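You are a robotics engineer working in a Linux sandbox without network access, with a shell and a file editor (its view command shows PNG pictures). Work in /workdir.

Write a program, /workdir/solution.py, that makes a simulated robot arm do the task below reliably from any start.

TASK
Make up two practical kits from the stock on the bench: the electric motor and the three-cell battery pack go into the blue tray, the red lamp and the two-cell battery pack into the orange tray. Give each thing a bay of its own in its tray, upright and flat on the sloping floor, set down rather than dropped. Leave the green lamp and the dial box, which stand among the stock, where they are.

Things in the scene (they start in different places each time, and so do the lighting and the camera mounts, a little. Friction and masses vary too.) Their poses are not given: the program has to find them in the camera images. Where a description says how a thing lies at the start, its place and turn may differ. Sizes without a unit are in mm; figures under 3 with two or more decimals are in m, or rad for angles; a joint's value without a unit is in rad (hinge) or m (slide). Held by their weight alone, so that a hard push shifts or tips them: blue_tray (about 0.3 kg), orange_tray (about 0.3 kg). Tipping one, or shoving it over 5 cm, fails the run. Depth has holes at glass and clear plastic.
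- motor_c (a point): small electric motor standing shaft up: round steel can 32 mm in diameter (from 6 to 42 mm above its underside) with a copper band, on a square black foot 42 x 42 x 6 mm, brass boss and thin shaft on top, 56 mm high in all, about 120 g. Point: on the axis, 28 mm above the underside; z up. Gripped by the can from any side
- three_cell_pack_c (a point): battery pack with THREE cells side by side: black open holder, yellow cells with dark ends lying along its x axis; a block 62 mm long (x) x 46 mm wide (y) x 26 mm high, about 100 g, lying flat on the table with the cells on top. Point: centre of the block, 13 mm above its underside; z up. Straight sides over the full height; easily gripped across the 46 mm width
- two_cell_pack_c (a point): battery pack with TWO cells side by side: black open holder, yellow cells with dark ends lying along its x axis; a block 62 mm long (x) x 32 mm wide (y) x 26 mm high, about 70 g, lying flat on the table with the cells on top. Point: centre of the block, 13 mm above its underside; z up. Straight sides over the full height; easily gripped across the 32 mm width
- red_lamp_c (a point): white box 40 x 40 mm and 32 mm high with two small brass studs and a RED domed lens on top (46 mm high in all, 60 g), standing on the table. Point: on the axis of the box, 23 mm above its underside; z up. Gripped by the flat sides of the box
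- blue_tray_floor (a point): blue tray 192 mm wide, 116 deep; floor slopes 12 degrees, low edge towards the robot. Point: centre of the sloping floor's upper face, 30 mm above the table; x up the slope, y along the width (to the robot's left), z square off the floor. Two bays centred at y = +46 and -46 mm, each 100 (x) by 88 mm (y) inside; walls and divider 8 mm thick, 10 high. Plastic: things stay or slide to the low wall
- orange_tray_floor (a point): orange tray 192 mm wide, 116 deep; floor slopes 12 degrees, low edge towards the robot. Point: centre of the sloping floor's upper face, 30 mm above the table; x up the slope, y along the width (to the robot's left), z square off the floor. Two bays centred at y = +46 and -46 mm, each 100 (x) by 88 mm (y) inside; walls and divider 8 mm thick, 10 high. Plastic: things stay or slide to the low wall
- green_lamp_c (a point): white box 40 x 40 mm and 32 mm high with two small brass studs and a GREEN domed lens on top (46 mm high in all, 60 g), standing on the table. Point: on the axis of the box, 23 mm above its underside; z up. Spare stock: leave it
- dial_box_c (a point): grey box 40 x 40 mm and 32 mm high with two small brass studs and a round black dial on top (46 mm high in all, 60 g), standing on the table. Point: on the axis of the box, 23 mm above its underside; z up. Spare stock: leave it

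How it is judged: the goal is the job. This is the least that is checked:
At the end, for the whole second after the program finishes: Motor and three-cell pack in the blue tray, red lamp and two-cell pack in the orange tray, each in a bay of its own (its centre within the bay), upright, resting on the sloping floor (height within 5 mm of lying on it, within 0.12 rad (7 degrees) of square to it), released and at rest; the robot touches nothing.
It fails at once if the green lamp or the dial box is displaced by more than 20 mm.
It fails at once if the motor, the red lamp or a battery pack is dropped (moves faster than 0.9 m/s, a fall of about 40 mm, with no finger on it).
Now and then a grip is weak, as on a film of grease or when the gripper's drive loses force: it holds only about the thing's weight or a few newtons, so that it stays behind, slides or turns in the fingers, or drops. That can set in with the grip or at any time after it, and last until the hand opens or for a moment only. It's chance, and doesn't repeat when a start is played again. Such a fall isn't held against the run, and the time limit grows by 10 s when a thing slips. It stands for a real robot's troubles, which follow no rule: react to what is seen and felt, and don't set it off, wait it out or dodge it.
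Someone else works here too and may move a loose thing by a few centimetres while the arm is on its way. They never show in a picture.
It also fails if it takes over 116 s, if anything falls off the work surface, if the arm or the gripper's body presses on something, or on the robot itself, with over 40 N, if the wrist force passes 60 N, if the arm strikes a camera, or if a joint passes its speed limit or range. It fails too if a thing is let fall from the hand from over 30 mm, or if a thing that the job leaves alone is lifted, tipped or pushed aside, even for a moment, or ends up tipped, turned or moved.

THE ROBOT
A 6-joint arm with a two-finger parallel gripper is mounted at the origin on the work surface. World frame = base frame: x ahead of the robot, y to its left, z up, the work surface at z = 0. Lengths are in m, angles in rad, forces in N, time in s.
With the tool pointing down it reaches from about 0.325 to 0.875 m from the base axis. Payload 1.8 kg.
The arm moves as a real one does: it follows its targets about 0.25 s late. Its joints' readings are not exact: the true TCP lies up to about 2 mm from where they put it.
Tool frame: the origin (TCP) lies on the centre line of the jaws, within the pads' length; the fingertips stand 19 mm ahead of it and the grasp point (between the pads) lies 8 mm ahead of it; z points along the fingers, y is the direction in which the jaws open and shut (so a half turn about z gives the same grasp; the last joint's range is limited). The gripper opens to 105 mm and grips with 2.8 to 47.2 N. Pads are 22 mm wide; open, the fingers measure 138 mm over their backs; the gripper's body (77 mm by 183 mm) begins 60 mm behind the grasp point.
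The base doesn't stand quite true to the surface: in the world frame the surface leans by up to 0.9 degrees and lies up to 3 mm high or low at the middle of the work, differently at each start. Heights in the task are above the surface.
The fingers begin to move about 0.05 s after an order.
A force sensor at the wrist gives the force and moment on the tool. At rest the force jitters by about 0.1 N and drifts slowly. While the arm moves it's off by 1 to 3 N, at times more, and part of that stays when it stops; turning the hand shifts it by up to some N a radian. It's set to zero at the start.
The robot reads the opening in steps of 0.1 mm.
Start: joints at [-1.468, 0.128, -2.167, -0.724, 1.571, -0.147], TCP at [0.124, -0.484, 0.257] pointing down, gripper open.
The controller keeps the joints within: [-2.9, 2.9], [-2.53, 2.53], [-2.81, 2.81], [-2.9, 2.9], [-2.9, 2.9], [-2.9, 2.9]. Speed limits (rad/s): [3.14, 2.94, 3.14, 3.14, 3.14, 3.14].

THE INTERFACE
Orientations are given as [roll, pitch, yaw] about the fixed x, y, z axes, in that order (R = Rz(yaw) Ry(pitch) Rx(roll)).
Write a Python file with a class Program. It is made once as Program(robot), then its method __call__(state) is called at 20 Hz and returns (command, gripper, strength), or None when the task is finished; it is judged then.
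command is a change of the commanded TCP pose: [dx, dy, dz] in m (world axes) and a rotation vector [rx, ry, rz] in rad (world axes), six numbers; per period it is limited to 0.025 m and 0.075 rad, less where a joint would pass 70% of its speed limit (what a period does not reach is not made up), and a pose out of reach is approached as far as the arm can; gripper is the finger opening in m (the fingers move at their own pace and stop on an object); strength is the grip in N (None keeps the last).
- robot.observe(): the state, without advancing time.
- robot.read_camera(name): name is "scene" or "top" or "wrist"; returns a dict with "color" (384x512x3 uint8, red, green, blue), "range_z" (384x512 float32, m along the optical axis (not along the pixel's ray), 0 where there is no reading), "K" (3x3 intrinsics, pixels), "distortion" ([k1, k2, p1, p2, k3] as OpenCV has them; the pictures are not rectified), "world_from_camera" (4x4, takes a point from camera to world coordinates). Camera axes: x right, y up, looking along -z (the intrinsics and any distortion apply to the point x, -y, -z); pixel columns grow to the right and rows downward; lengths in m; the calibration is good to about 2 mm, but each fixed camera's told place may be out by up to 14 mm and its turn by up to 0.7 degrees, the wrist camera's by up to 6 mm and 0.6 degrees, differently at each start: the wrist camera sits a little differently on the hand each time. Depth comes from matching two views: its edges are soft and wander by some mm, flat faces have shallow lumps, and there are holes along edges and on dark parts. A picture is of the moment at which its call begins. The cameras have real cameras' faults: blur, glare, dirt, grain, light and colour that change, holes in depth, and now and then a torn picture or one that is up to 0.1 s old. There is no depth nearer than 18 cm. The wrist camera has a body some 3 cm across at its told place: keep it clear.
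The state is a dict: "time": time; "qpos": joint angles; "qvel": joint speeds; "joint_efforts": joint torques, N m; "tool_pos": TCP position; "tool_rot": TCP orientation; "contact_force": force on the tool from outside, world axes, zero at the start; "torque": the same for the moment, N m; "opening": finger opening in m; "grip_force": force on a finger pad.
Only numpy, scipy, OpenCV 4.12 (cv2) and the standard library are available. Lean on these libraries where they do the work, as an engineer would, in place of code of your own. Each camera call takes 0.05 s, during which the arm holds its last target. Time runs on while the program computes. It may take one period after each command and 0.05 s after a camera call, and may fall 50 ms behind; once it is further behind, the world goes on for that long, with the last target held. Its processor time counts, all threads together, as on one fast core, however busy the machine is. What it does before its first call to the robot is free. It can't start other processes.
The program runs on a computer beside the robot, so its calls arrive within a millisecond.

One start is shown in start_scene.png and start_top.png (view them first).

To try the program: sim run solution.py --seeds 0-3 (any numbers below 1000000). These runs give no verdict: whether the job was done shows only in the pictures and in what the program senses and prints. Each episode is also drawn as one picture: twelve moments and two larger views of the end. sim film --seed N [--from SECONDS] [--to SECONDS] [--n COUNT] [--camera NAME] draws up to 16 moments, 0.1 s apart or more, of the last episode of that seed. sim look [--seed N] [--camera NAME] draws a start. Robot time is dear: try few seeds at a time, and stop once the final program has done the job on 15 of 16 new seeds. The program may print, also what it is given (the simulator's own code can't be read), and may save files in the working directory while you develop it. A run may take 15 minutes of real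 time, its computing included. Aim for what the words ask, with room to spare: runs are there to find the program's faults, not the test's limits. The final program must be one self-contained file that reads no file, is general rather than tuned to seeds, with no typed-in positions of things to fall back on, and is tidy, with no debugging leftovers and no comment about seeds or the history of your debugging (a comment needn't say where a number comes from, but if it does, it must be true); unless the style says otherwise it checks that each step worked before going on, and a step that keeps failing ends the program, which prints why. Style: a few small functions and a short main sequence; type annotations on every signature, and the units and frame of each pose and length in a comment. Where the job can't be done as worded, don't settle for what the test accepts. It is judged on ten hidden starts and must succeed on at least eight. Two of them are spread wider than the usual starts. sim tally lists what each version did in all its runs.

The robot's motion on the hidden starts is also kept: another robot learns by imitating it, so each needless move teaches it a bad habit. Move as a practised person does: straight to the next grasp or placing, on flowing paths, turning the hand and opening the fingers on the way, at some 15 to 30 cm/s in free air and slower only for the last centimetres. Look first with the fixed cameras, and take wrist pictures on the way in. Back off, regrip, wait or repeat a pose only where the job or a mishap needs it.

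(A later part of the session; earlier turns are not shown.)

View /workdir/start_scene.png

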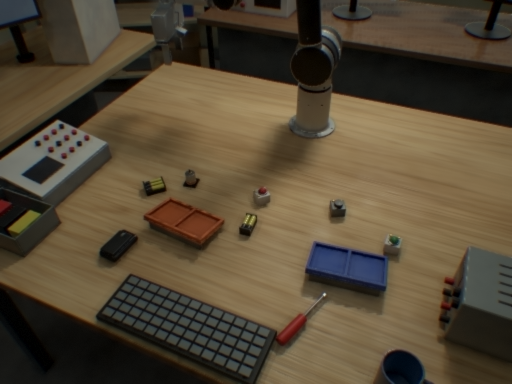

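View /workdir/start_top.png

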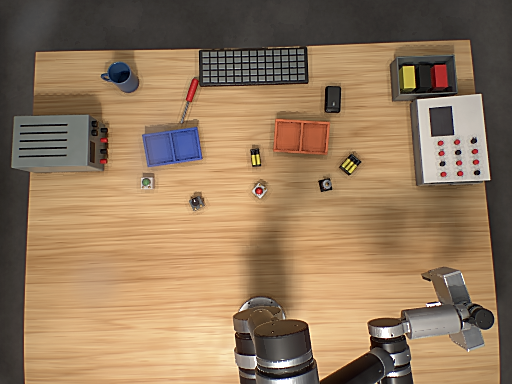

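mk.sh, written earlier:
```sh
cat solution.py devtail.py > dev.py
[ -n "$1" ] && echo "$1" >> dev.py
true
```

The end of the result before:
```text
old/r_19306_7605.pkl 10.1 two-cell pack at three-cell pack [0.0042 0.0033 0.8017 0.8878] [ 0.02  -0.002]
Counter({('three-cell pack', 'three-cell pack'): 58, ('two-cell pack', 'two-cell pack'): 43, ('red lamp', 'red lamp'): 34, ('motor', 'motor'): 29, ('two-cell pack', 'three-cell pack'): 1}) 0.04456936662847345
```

```bash
cd /workdir; mv data/r_* old/; sh mk.sh "inject({1:(0.2,0.35),3:(0.6,0.3),6:(0.3,0.12)})"; sim run dev.py --seeds 13,14,16,17 | grep -v drawn; python3 - <<'E'
import cv2,numpy as np,glob,os
ims=[]
for s in (13,14,16,17):
    im=cv2.imread(max(glob.glob(f'pics/film_*_{s}.png'),key=os.path.getmtime)); ims.append(np.hstack([cv2.resize(im[675:1125,:600],(320,240)),cv2.resize(im[800:960,740:1060],(480,240),interpolation=cv2.INTER_CUBIC)]))
cv2.imwrite('a.png',np.vstack([np.hstack(ims[:2]),np.hstack(ims[2:])]))
E
```

View /workdir/a.png

```bash
cd /workdir; sed -n '300,760p' solution.py
```

```text
seed 13: ran (43.64 s, 0.59 s of it while the program computed)
  peaks (forces smoothed over 0.04 s; joint_speed as a share of its limit): {'wrist_N': 7.65, 'joint_speed': 0.33}; upsets: ['motor was moved 32 mm at 1.4 s']
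  printed:
    3.5-4.4 place motor MISHAP it slipped out of the fingers
    motor: it slipped out of the fingers
    4.4-5.5 search motor 
    14.3-15.7 place three-cell pack MISHAP it slipped out of the fingers
    three-cell pack: it slipped out of the fingers
    15.7-17.1 search three-cell pack 
    30.8-31.6 place red lamp MISHAP it slipped out of the fingers
    red lamp: it slipped out of the fingers
    31.6-32.7 search red lamp 
    34.6-35.3 place red lamp MISHAP it slipped out of the fingers
    red lamp: it slipped out of the fingers
    35.3-36.4 search red lamp 
    end 42.1 [('motor', 'b', 1, [1, -47]), ('three', 'b', 1, [2, 46]), ('two-c', 'o', 1, [1, 45]), ('red l', 'o', 3, [0, -48])] weak [3.88, 15.13, 31.28, 34.83]
    data/r_19921_16021.pkl
seed 14: ran (19.75 s, 0.75 s of it while the program computed)
  peaks (forces smoothed over 0.04 s; joint_speed as a share of its limit): {'wrist_N': 10.97, 'joint_speed': 0.27}
  printed:
    3.9-4.9 place three-cell pack MISHAP it slipped out of the fingers
    three-cell pack: it slipped out of the fingers
    4.9-6.0 search three-cell pack 
    14.0-15.3 place red lamp MISHAP it slipped out of the fingers
    red lamp: it slipped out of the fingers
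    15.3-18.3 search red lamp MISHAP cannot find the red lamp standing upright
    Stopped: cannot find the red lamp standing upright
    end 18.3 [('three', 'b', 1, [2, -46])] weak [4.26, 14.76]
    data/r_19838_16017.pkl
seed 16: ran (40.59 s, 0.44 s of it while the program computed)
  peaks (forces smoothed over 0.04 s; joint_speed as a share of its limit): {'wrist_N': 10.36, 'joint_speed': 0.33}; upsets: ['motor was moved 20 mm at 19.7 s']
  printed:
    3.9-4.8 place two-cell pack MISHAP it slipped out of the fingers
    two-cell pack: it slipped out of the fingers
    4.8-6.0 search two-cell pack 
    13.5-14.8 place three-cell pack MISHAP it slipped out of the fingers
    three-cell pack: it slipped out of the fingers
    14.8-15.9 search three-cell pack 
    29.7-30.5 place red lamp MISHAP it slipped out of the fingers
    red lamp: it slipped out of the fingers
    30.5-31.6 search red lamp 
    end 39.1 [('motor', 'b', 1, [2, 46]), ('three', 'b', 1, [3, -48]), ('two-c', 'o', 1, [-3, 49]), ('red l', 'o', 3, [0, -49])] weak [4.17, 14.17, 30.12]
    data/r_19911_16018.pkl
seed 17: ran (39.59 s, 0.49 s of it while the program computed)
  peaks (forces smoothed over 0.04 s; joint_speed as a share of its limit): {'wrist_N': 9.36, 'joint_speed': 0.28}
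  printed:
    3.3-4.2 place two-cell pack MISHAP it slipped out of the fingers
    two-cell pack: it slipped out of the fingers
    4.2-5.4 search two-cell pack 
    13.4-14.8 place three-cell pack MISHAP it slipped out of the fingers
    three-cell pack: it slipped out of the fingers
    14.8-16.1 search three-cell pack 
    30.1-30.9 place red lamp MISHAP it slipped out of the fingers
    red lamp: it slipped out of the fingers
    30.9-32.1 search red lamp 
    end 38.1 [('motor', 'b', 1, [4, 46]), ('three', 'b', 1, [5, -49]), ('two-c', 'o', 1, [2, -51]), ('red l', 'o', 3, [2, 44])] weak [3.67, 14.18, 30.48]
    data/r_19908_16019.pkl
4 run
```

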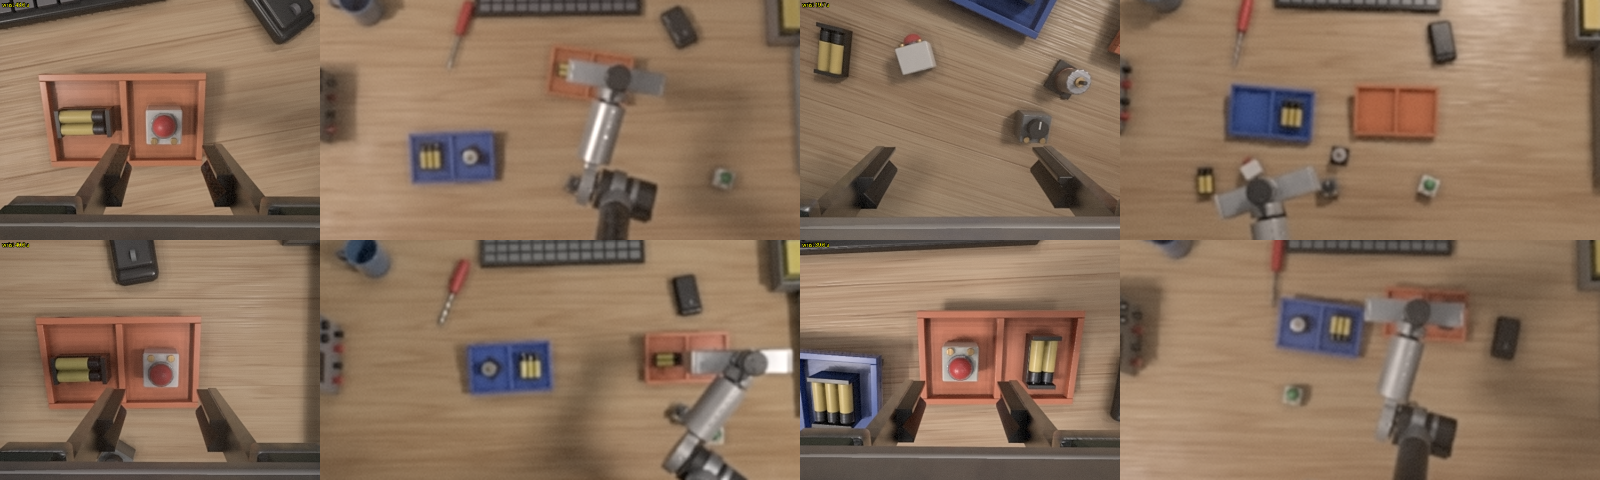

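```text

def identify(view: View, shapes: dict[str, Shape]) -> dict[str, Array]:
    """Frames of things on the table: the choice of separate places for them that fits best as a whole."""
    kinds = [shape.blocks for shape in shapes.values()]
    options = [locate(view, view.table, shape, WORK_MIDDLE, 0.6, kinds.count(shape.blocks) + 1)
               for shape in shapes.values()]
    for choice in sorted(itertools.product(*options), key=lambda choice: sum(match.cost for match in choice)):
        if pdist([match.pose[:2, 3] for match in choice]).min() > 0.025:
            return {name: match.pose for name, match in zip(shapes, choice)}
    raise Mishap(f"cannot make out all of: {', '.join(shapes)}")


@dataclass(eq=False)
class Thing:
    """A tray or a piece of stock."""
    name: str
    shape: Shape
    pose: Array  # its frame, as best known
    on: Thing | None = None  # the tray it stands in
    sightings: list[Array] = field(default_factory=list)  # its frames in the latest wrist pictures


class Bench:
    """Where things are: first from the top camera, then from the wrist camera as the hand comes by."""

    def __init__(self, overview: View) -> None:
        self.overview = overview
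        self.first = identify(overview, TRAYS) | identify(overview, STOCK)  # frames as the top camera has them
        self.things = {name: Thing(name, (TRAYS | STOCK)[name], np.linalg.inv(overview.table) @ pose)
                       for name, pose in self.first.items()}
        self.offsets: dict[str, Array] = {}  # m, world: a thing's first wrist sighting less the top camera's
        points = into(overview.table, overview.points)
        self.clutter = points[(points[:, 0] > 0.25) & (points[:, 2] > 0.02) & (points[:, 2] < 0.2)]  # m, table frame

    def match(self, thing: Thing, view: View, on: Thing | None, reach: float) -> Match | None:
        """The thing within `reach` (m) of its known place, in the tray `on` or on the table, if clearly there."""
        view = view.only(np.abs(view.points[:, :2] - thing.pose[:2, 3]).max(axis=1) < reach + 0.13)
        for other in (self.things[name] for name in self.offsets):  # blank out what has been seen from close by
            if other not in (thing, on) and np.linalg.norm((other.pose - thing.pose)[:2, 3]) < reach + 0.15:
                x, y, z = into(other.pose, view.points).T
                view = view.only((z < 0.012) | (other.shape.beyond(x, y) > 0.006))
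        surface = floor_frame(on.pose) if on else view.table
        for match in locate(view, surface, thing.shape, thing.pose[:3, 3], reach):
            clear = match.misfit < 0.0065 + view.blur / 3 and match.hue > 0.45 and match.cover > thing.shape.cover
            on_surface = on is None or on.shape.beyond(*into(surface, match.pose[:3, 3])[:2]) < 0
            if clear and on_surface and (thing.name in TRAYS or not rivalled(view, surface, thing.shape, match)):
                return match
        return None

    def track(self, thing: Thing, view: View) -> bool:
        """Update a thing from a wrist view, by the middle one of its last three sightings."""
        match = self.match(thing, view, thing.on, 0.07)
        if match is None:
            return False
        thing.sightings = [match.pose, *thing.sightings[:2]]
        places = [pose[:3, 3] for pose in thing.sightings]
        thing.pose = thing.sightings[cdist(places, places).sum(axis=1).argmin()]
        self.register(thing)
        return True

    def register(self, thing: Thing) -> None:
        """Correct the things that only the top camera has seen by that camera's error at the others."""
        self.offsets.setdefault(thing.name, (thing.pose - self.first[thing.name])[:3, 3])
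        errors = [offset for offset in self.offsets.values() if np.linalg.norm(offset) < 0.06] or [np.zeros(3)]
        for name in self.things.keys() - self.offsets.keys():
            self.things[name].pose[:3, 3] = self.first[name][:3, 3] + np.median(errors, axis=0)

    def find(self, item: Thing, view: View, reach: float) -> bool:
        """Look for a lost item within `reach` (m) of where it was, on the table and in the trays."""
        places = [(self.match(item, view, on, reach), on) for on in (None, *(self.things[name] for name in TRAYS))]
        places = sorted((place for place in places if place[0]), key=lambda place: place[0].cost)
        if places:
            item.pose, item.on = places[0][0].pose, places[0][1]
        return bool(places)

    def clear_height(self, start: Array, end: Array, hanging: float) -> float:
        """Fingertip height (m above the table) that clears a path, with a load `hanging` (m) below the fingertips."""
        distance = off_path(self.clutter, start, end)
        tops = [FLOOR_HEIGHT + thing.shape.top + 0.014 for thing in self.things.values()
                if thing.on and off_path(thing.pose[None, :3, 3], start, end)[0] < 0.075]
        under_fingers = max([self.clutter[distance < 0.06, 2].max(initial=0), *tops])
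        under_body = self.clutter[distance < 0.12, 2].max(initial=0)
        return max(under_fingers + hanging + 0.018, under_body - FINGER_LENGTH + 0.02)


# ---------------------------------------------------------------- planning

@dataclass(eq=False)
class Job:
    """One item and the bay it goes into."""
    item: Thing
    tray: Thing
    side: int  # +1 for the left bay, -1 for the right
    mishaps: int = 0
    done: bool = False

    @property
    def bay(self) -> Array:
        """Frame at the middle of the bay's floor."""
        return floor_frame(self.tray.pose, self.side)

    def placing_yaw(self, yaw: float) -> float:
        """The hand yaw (rad) nearest to `yaw` that is square to the tray and has the wrist camera over it."""
        return min(heading(self.tray.pose) + np.array([0, -self.side * QUARTER]), key=lambda y: abs(y - yaw))

    def check(self, margin: float = -0.003) -> bool:
        """The job is done once the item has been seen upright on its bay's floor, `margin` (m) inside the walls."""
        pose, (half_x, half_y, radius, _) = np.linalg.inv(self.bay) @ self.item.pose, self.item.shape.blocks[0]
        extent = np.abs(pose[:2, 3]) + np.abs(pose[:2, :2]) @ [half_x - radius, half_y - radius] + radius
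        self.done |= self.item.on is self.tray and bool(self.item.sightings) and all(extent + margin < BAY_HALF)
        return self.done


def plan_jobs(things: dict[str, Thing], start: Array) -> list[Job]:
    """The jobs, in the order and with the bays that give the shortest path from the world point `start` (m)."""
    plans = []
    for signs in itertools.product((1, -1), repeat=len(KITS)):
        jobs = [Job(things[name], things[tray], sign * side)
                for (tray, names), sign in zip(KITS.items(), signs) for name, side in zip(names, (1, -1))]
        ends = {job: (job.item.pose[:2, 3], job.bay[:2, 3]) for job in jobs}
        for order in itertools.permutations(jobs):
            path = np.array([start[:2], *(point for job in order for point in ends[job])])
            plans.append((np.linalg.norm(np.diff(path, axis=0), axis=1).sum(), list(order)))
    return min(plans, key=lambda plan: plan[0])[1]


class Grasp(NamedTuple):
    """A way to grip an item."""
    yaw: float  # rad, of the hand
    width: float  # m, of the item between the jaws
    gap: float  # m, between the item and each finger on the way in
    room: float  # m, the least distance of the hand from anything on the way in


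def grasp_options(shape: Shape, pose: Array, view: View) -> Iterator[Grasp]:
    """The ways to grip a shape whose frame is `pose`, among what the view shows around it."""
    around = into(pose, view.points)
    around = around[(around[:, 2] > TIP_HEIGHT + view.blur / 4) & (np.abs(around[:, :2]).max(axis=1) < 0.13)]
    around = around[shape.beyond(around[:, 0], around[:, 1]) > 0.003 + view.blur]
    radial = np.arctan2(pose[1, 3], pose[0, 3])
    for turn in angles(0, 180, 15) if len(shape.yaws) == 1 else (0.0, QUARTER):
        x, y, z = into(frame([0, 0, TIP_HEIGHT], [0, 0, turn]), around).T
        from_body = np.maximum(outside(x, y, 0.039, 0.092), FINGER_LENGTH - z)
        width = 2 * shape.half[0 if turn else 1]
        yaws = heading(pose) + turn + np.pi * np.arange(-3, 3)
        for gap in (0.013, 0.010, 0.007, 0.005):
            distance = np.minimum(from_body, outside(x, y, 0.012, width / 2 + gap + FINGER))
            room = np.sort(np.r_[distance, np.full(4, gap)])[3]  # passes over a few stray points
            for yaw in yaws[np.abs(yaws - radial) < WRIST_RANGE]:
                yield Grasp(yaw, width, gap, room)


def choose_grasp(options: Iterator[Grasp], room: float, turning: Callable[[float], float]) -> Grasp:
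    """The grasp that has `room` (m), spans the narrow side, and whose yaw (rad) costs little `turning`."""
    return min(options, key=lambda grasp: 600 * max(room - grasp.room, 0) - 20 * grasp.room + 80 * grasp.width
               + turning(grasp.yaw))


# ---------------------------------------------------------------- moving

class Stroke(NamedTuple):
    """The timing of a move at steady speed with smooth ramps at its ends."""
    steady: float  # s it would take without the ramps
    ramp: float  # s of each ramp

    @property
    def time(self) -> float:
        return self.steady + self.ramp

    def share(self, t: float) -> float:
        """How much of the move is done after `t` s."""
        def run(t: float) -> float:
            u = min(max(t / self.ramp, 0), 1)
            return self.ramp * (u ** 3 - u ** 4 / 2) + max(t - self.ramp, 0)
        return (run(t) - run(t - self.steady)) / self.steady


class Arm:
    """Holds the wanted hand pose and finger opening, and turns them into commands."""

    def __init__(self, state: dict) -> None:
        self.state = state
        self.elapsed = PERIOD  # s since the last command
        self.forces: deque[Array] = deque(maxlen=12)  # N, world, the latest readings
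        self.position = state["tool_pos"].copy()  # m, world, the TCP as commanded so far
        self.turn = Rotation.from_euler("xyz", state["tool_rot"])  # the tool's orientation as commanded so far
        self.hand = np.r_[self.tips, 0, 0, state["tool_rot"][2]]  # wanted hand pose
        self.opening = WIDE_OPEN  # m, wanted

    @property
    def tips(self) -> Array:
        """Measured point between the fingertips (m, world)."""
        return self.state["tool_pos"] + Rotation.from_euler("xyz", self.state["tool_rot"]).apply([0, 0, TIP_AHEAD])

    @property
    def push(self) -> float:
        """Force (N) up the hand's axis, over what it was a moment ago."""
        return float((self.forces[-1] - np.median(list(self.forces)[:7], axis=0)) @ backward(self.hand)[:3])

    @property
    def holding(self) -> bool:
        return self.opening == 0 and self.state["opening"] > 0.002

    def update(self, state: dict) -> None:
        self.elapsed = float(np.clip(state["time"] - self.state["time"], PERIOD, 2 * PERIOD))
        self.state = state
        self.forces.append(state["contact_force"])

    def command(self) -> tuple[Array, float, float]:
        """One period's step towards the wanted hand pose, kept small enough to be followed in full."""
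        turn = Rotation.from_rotvec([*self.hand[3:5], 0]) * Rotation.from_euler("xz", [np.pi, self.hand[5]])
        shift = clipped((self.hand + TIP_AHEAD * backward(self.hand))[:3] - self.position, 0.021)
        swing = np.linalg.norm(shift[:2]) / np.linalg.norm(self.position[:2])  # rad, which the last joint must undo
        spin = clipped((turn * self.turn.inv()).as_rotvec(), min(0.07, 0.105 - swing))
        self.position, self.turn = self.position + shift, Rotation.from_rotvec(spin) * self.turn
        return np.r_[shift, spin], self.opening, GRIP_FORCE

    def travel(self, goal: Callable[[], Array], height: float,
               pace: Callable[[], float] = lambda: 1.0) -> Iterator[bool]:
        """Rise to the world z `height`, cross, and come down on the hand pose `goal()` in one flowing move.

        The goal may shift on the way. The hand goes in among things only while it is in line with the goal,
        at the share `pace()` of its usual speed; at a pace of 0 it waits above them.
        Yields each period whether it is coming down.
        """
        start, aim = self.hand.copy(), goal()
        lift, depth = max(height - start[2], 0), max(height - aim[2], 0)
        up = lift * backward(start)
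        way = aim + depth * backward(aim) - start - up
        rise, sink = Stroke(max(lift / 0.22, 0.01), 0.35), Stroke(max(depth / 0.15, 0.01), 0.45)
        cross = Stroke(max(np.linalg.norm(way[:3]) / 0.28, np.linalg.norm(way[3:]) / 1.0, 0.01), 0.6)
        cross_start = max(rise.time - 0.42, 0)
        sink_start = max(cross_start + cross.time - 0.42, rise.time - 0.2)
        bow = max(0.35 - off_path(np.zeros((1, 2)), start, aim)[0], 0)  # m outwards, to keep clear of the base
        t, sink_t, rate = 0.0, 0.0, 1.0
        while sink_t < sink.time:
            t += self.elapsed
            error = goal() - aim
            aim = aim + np.r_[clipped(0.4 * error[:3], 0.007), clipped(0.4 * error[3:], 0.05)]
            if t > sink_start:
                ready = pace() > 0 and np.linalg.norm(error[:2]) < 0.006 and abs(error[5]) < 0.12
                headroom = depth * (1 - sink.share(sink_t)) - 0.064  # m above the height at which to wait
                rate += 0.5 * (np.clip(headroom / 0.02, pace() if ready else -1, 1) - rate)
                sink_t = max(sink_t + rate * self.elapsed, 0)
            if t > sink_start + sink.time + 2.5:
                raise Mishap("could not line up")
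            down, share = depth * backward(aim), cross.share(t - cross_start)
            self.hand = start + up * rise.share(t) + (aim + down - start - up) * share - down * sink.share(sink_t)
            self.hand[:2] *= 1 + 4 * share * (1 - share) * bow / np.linalg.norm(self.hand[:2])
            yield sink_t > 0.3

    def wait(self, until: Callable[[], bool], limit: float) -> Steps:
        """Hold still until a condition is met, for `limit` s at most."""
        end = self.state["time"] + limit
        while not until() and self.state["time"] < end:
            yield

    def arrive(self, within: float) -> Steps:
        """Wait for the arm to come `within` (m) of the wanted hand pose."""
        def there() -> bool:
            return np.linalg.norm(self.tips - self.hand[:3]) < within

        yield from self.wait(there, 0.8)
        if np.linalg.norm((self.tips - self.hand[:3])[:2]) > within:  # a command was cut short
            self.position[:2] = self.state["tool_pos"][:2]
            yield from self.wait(there, 0.8)

    def stop(self) -> None:
        """Take back the part of the commanded move that the arm has not made yet."""
        self.hand[:3] = self.tips

    def touch_down(self, limit: float) -> Steps:
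        """Creep along the hand's axis until the load rests on something or is lost, for `limit` (m) at most."""
        for _ in range(int(limit / 0.0009)):
            if self.push > 2.5 or not self.holding:
                break
            self.hand = self.hand - 0.0009 * backward(self.hand)
            yield
        self.stop()

    def grip(self) -> Steps:
        """Close the fingers on whatever is between them."""
        self.opening = 0.0
        yield from self.wait(lambda: self.state["grip_force"] > 0.6 * GRIP_FORCE, 0.8)

    def release(self) -> Steps:
        """Open the fingers just enough to let go."""
        width = self.state["opening"]
        self.opening = min(width + 0.014, WIDE_OPEN)
        yield from self.wait(lambda: self.state["opening"] > width + 0.008, 0.6)


# ---------------------------------------------------------------- the task

class Program:
    def __init__(self, robot: Any) -> None:
        cv2.setNumThreads(1)
        self.robot = robot
        self.wrist = Camera(robot, "wrist", 2, 0.004)
        self.top, self.scene = Camera(robot, "top", 1, 0.010), Camera(robot, "scene", 1, 0.010)
        self.arm: Arm | None = None
        self.bench: Bench | None = None
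        self.width = 0.0  # m, of the item in the hand where it was gripped
        self.next_picture = 0.0  # s
        self.task = self.main()

    def __call__(self, state: dict) -> tuple[Array, float, float] | None:
        self.arm = self.arm or Arm(state)
        self.arm.update(state)
        try:
            next(self.task)
        except StopIteration:
            return None
        except Mishap as mishap:
            print(f"Stopped: {mishap}")
            return None
        return self.arm.command()

    def glance(self, things: list[Thing]) -> View | None:
        """Track those of the things that the wrist camera has in range, if a picture is due."""
        tips, now = self.arm.tips, self.arm.state["time"]
        things = [thing for thing in things if np.linalg.norm(tips[:2] - thing.pose[:2, 3]) < 0.16
                  and tips[2] - thing.pose[2, 3] > thing.shape.top + 0.028]  # far enough to have depth
        if not things or now < self.next_picture:
            return None
        self.next_picture = now + 0.14
        view = self.wrist.look()
        return view if any([self.bench.track(thing, view) for thing in things]) else None

    def plan_grasp(self, job: Job) -> Grasp:
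        """A first choice of grasp: from the top camera's view, or from where the hand is on a second try."""
        item, bench, yaw_now = job.item, self.bench, self.arm.hand[5]
        if job.mishaps:
            options = grasp_options(item.shape, item.pose, self.wrist.look())
        else:
            options = grasp_options(item.shape, bench.first[item.name], bench.overview)
        return choose_grasp(options, 0.009, lambda yaw: 0.4 * (abs(yaw - yaw_now) + abs(yaw - job.placing_yaw(yaw))))

    def pick(self, job: Job, last: Job | None) -> Steps:
        """Go to the job's item and grip it; on the way out of the last job's bay, check that job."""
        arm, item, start = self.arm, job.item, self.arm.tips
        grasp, item.sightings = self.plan_grasp(job), []
        height = item.pose[2, 3] + max(LOOK_HEIGHT, self.bench.clear_height(start, item.pose[:3, 3], 0))
        for sinking in arm.travel(lambda: hand_over(item.pose, grasp.yaw), height,
                                  lambda: bool(item.sightings) * (1.0 if grasp.room > 0.008 else 0.45)):
            if np.linalg.norm(arm.tips - start) > 0.045 or sinking:
                arm.opening = grasp.width + 2 * grasp.gap
            if sinking and arm.push > 8:
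                arm.stop()
                raise Mishap("the fingers struck something")
            yield
            view = self.glance([item] if last is None or last.done else [item, last.item])
            if view and item.sightings:
                options = grasp_options(item.shape, item.pose, view)
                grasp = choose_grasp(options, 0.006, lambda yaw: 3 * abs(yaw - grasp.yaw))
            if last and not last.check() and np.linalg.norm(arm.tips[:2] - start[:2]) > (0.06 if sinking else 0.16):
                raise Mishap("not seen standing in its bay")
        yield from arm.arrive(0.005)
        yield from arm.grip()
        self.width = grasp.width
        if abs(arm.state["opening"] - grasp.width) > 0.004:
            yield from arm.release()
            raise Mishap("the fingers did not close on its sides")

    def place(self, job: Job) -> Steps:
        """Carry the item in the hand to its bay, set it down and let go."""
        arm, item, tray, width = self.arm, job.item, job.tray, self.arm.state["opening"]
        twist = heading(item.pose) - arm.hand[5]  # rad, the item's heading less the hand's yaw
        sag = 0.035 if abs(width - self.width) > 0.008 else 0.0  # m it may have slid down in the fingers
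        yaw = job.placing_yaw(arm.hand[5])
        height = tray.pose[2, 3] + max(CARRY_HEIGHT, self.bench.clear_height(arm.hand, job.bay[:3, 3], TIP_HEIGHT))
        item.on, item.sightings, tray.sightings = None, [], []
        for sinking in arm.travel(lambda: hand_over(job.bay @ frame([0, 0, 0.004 + sag]), job.placing_yaw(yaw)),
                                  height + sag, lambda: float(bool(tray.sightings) or job.mishaps > 1)):
            item.pose = frame(arm.tips * [1, 1, 0], [0, 0, arm.hand[5] + twist])  # where it would land
            if arm.state["opening"] < width - 0.008:
                if sinking:
                    arm.stop()
                yield from arm.wait(lambda: not arm.holding, 0.5)
                raise Mishap("it slipped in the fingers" if arm.holding else "it slipped out of the fingers")
            if arm.state["grip_force"] < 0.6 * GRIP_FORCE:
                sag = max(sag, 0.015)
            if sinking and arm.push > 6:
                break
            yield
            self.glance([tray])
        yield from arm.touch_down(0.016 + sag)
        if not arm.holding:
            raise Mishap("it slipped out of the fingers")
        if into(job.bay, arm.tips)[2] > TIP_HEIGHT + 0.025 + sag:
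            raise Mishap("something is in the way above its bay")
        yield from arm.release()
        item.on, item.pose = tray, job.bay @ frame([0, 0, 0], [0, 0, arm.hand[5] + twist - heading(tray.pose)])

    def withdraw(self, last: Job) -> Steps:
        """Back out of the last job's bay, and check that job."""
        goal = self.arm.hand + 0.09 * backward(self.arm.hand)
        for _ in self.arm.travel(lambda: goal, goal[2]):
            yield
            self.glance([last.item])
        yield from self.arm.arrive(0.005)
        self.glance([last.item])
        if not last.check():
            raise Mishap("not seen standing in its bay")

    def search(self, job: Job) -> Steps:
        """Find the job's item again: with the wrist camera where it was, or where a fixed camera sees it."""
        arm, item = self.arm, job.item
        for camera in (self.scene, self.top, None):
            radial = np.arctan2(item.pose[1, 3], item.pose[0, 3])
            yaw = np.clip(arm.hand[5], radial - WRIST_RANGE, radial + WRIST_RANGE)
            goal = np.r_[item.pose[:2, 3] - 0.03 * np.array([np.cos(yaw), np.sin(yaw)]), 0.15, 0, 0, yaw]  # hand pose
            for _ in arm.travel(lambda: goal, goal[2]):
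                if arm.tips[2] > 0.1:
                    arm.opening = WIDE_OPEN
                yield
            yield from arm.arrive(0.005)
            view = self.wrist.look()
            if self.bench.find(item, view, 0.12) and self.bench.track(item, view):
                job.check(0.007)  # nearer to a wall, a fallen item may be leaning on it
                return
            if camera:
                self.bench.find(item, camera.look(), 1.0)
        raise Mishap(f"cannot find the {item.name} standing upright")

    def survey(self) -> Bench:
        """Calibrate the wrist camera, and find the trays and the stock with a fixed camera."""
        tool = frame(self.arm.position, self.arm.turn.as_rotvec())
        self.wrist.shift = mount_error([self.robot.read_camera("wrist") for _ in range(2)], tool)
        for camera in (self.top, self.top, self.scene):
            try:
                return Bench(camera.look())
            except Mishap as mishap:
                print(f"{camera.name} camera: {mishap}")
        raise Mishap("cannot find the trays and the stock")

    def main(self) -> Steps:
        """Pick and place each item in turn; after a mishap, find the item again and have another go."""
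        self.bench = self.survey()
        jobs, last = plan_jobs(self.bench.things, self.arm.hand), None  # `last` is the job just set down
        while not all(job.done for job in jobs):
            job = next((job for job in jobs if not job.done and job is not last), last)
            try:
                if job is last:
                    yield from self.withdraw(last)
                    continue
                if not self.arm.holding:
                    yield from self.pick(job, last)
                yield from self.place(job)
                last = job
            except Mishap as mishap:
                job, last = (last if last and not last.done else job), None
                job.mishaps += 1
                print(f"{job.item.name}: {mishap}")
                if job.mishaps > MAX_MISHAPS:
                    raise Mishap(f"the {job.item.name} went wrong {job.mishaps} times") from mishap
                if not self.arm.holding:
                    yield from self.search(job)
```

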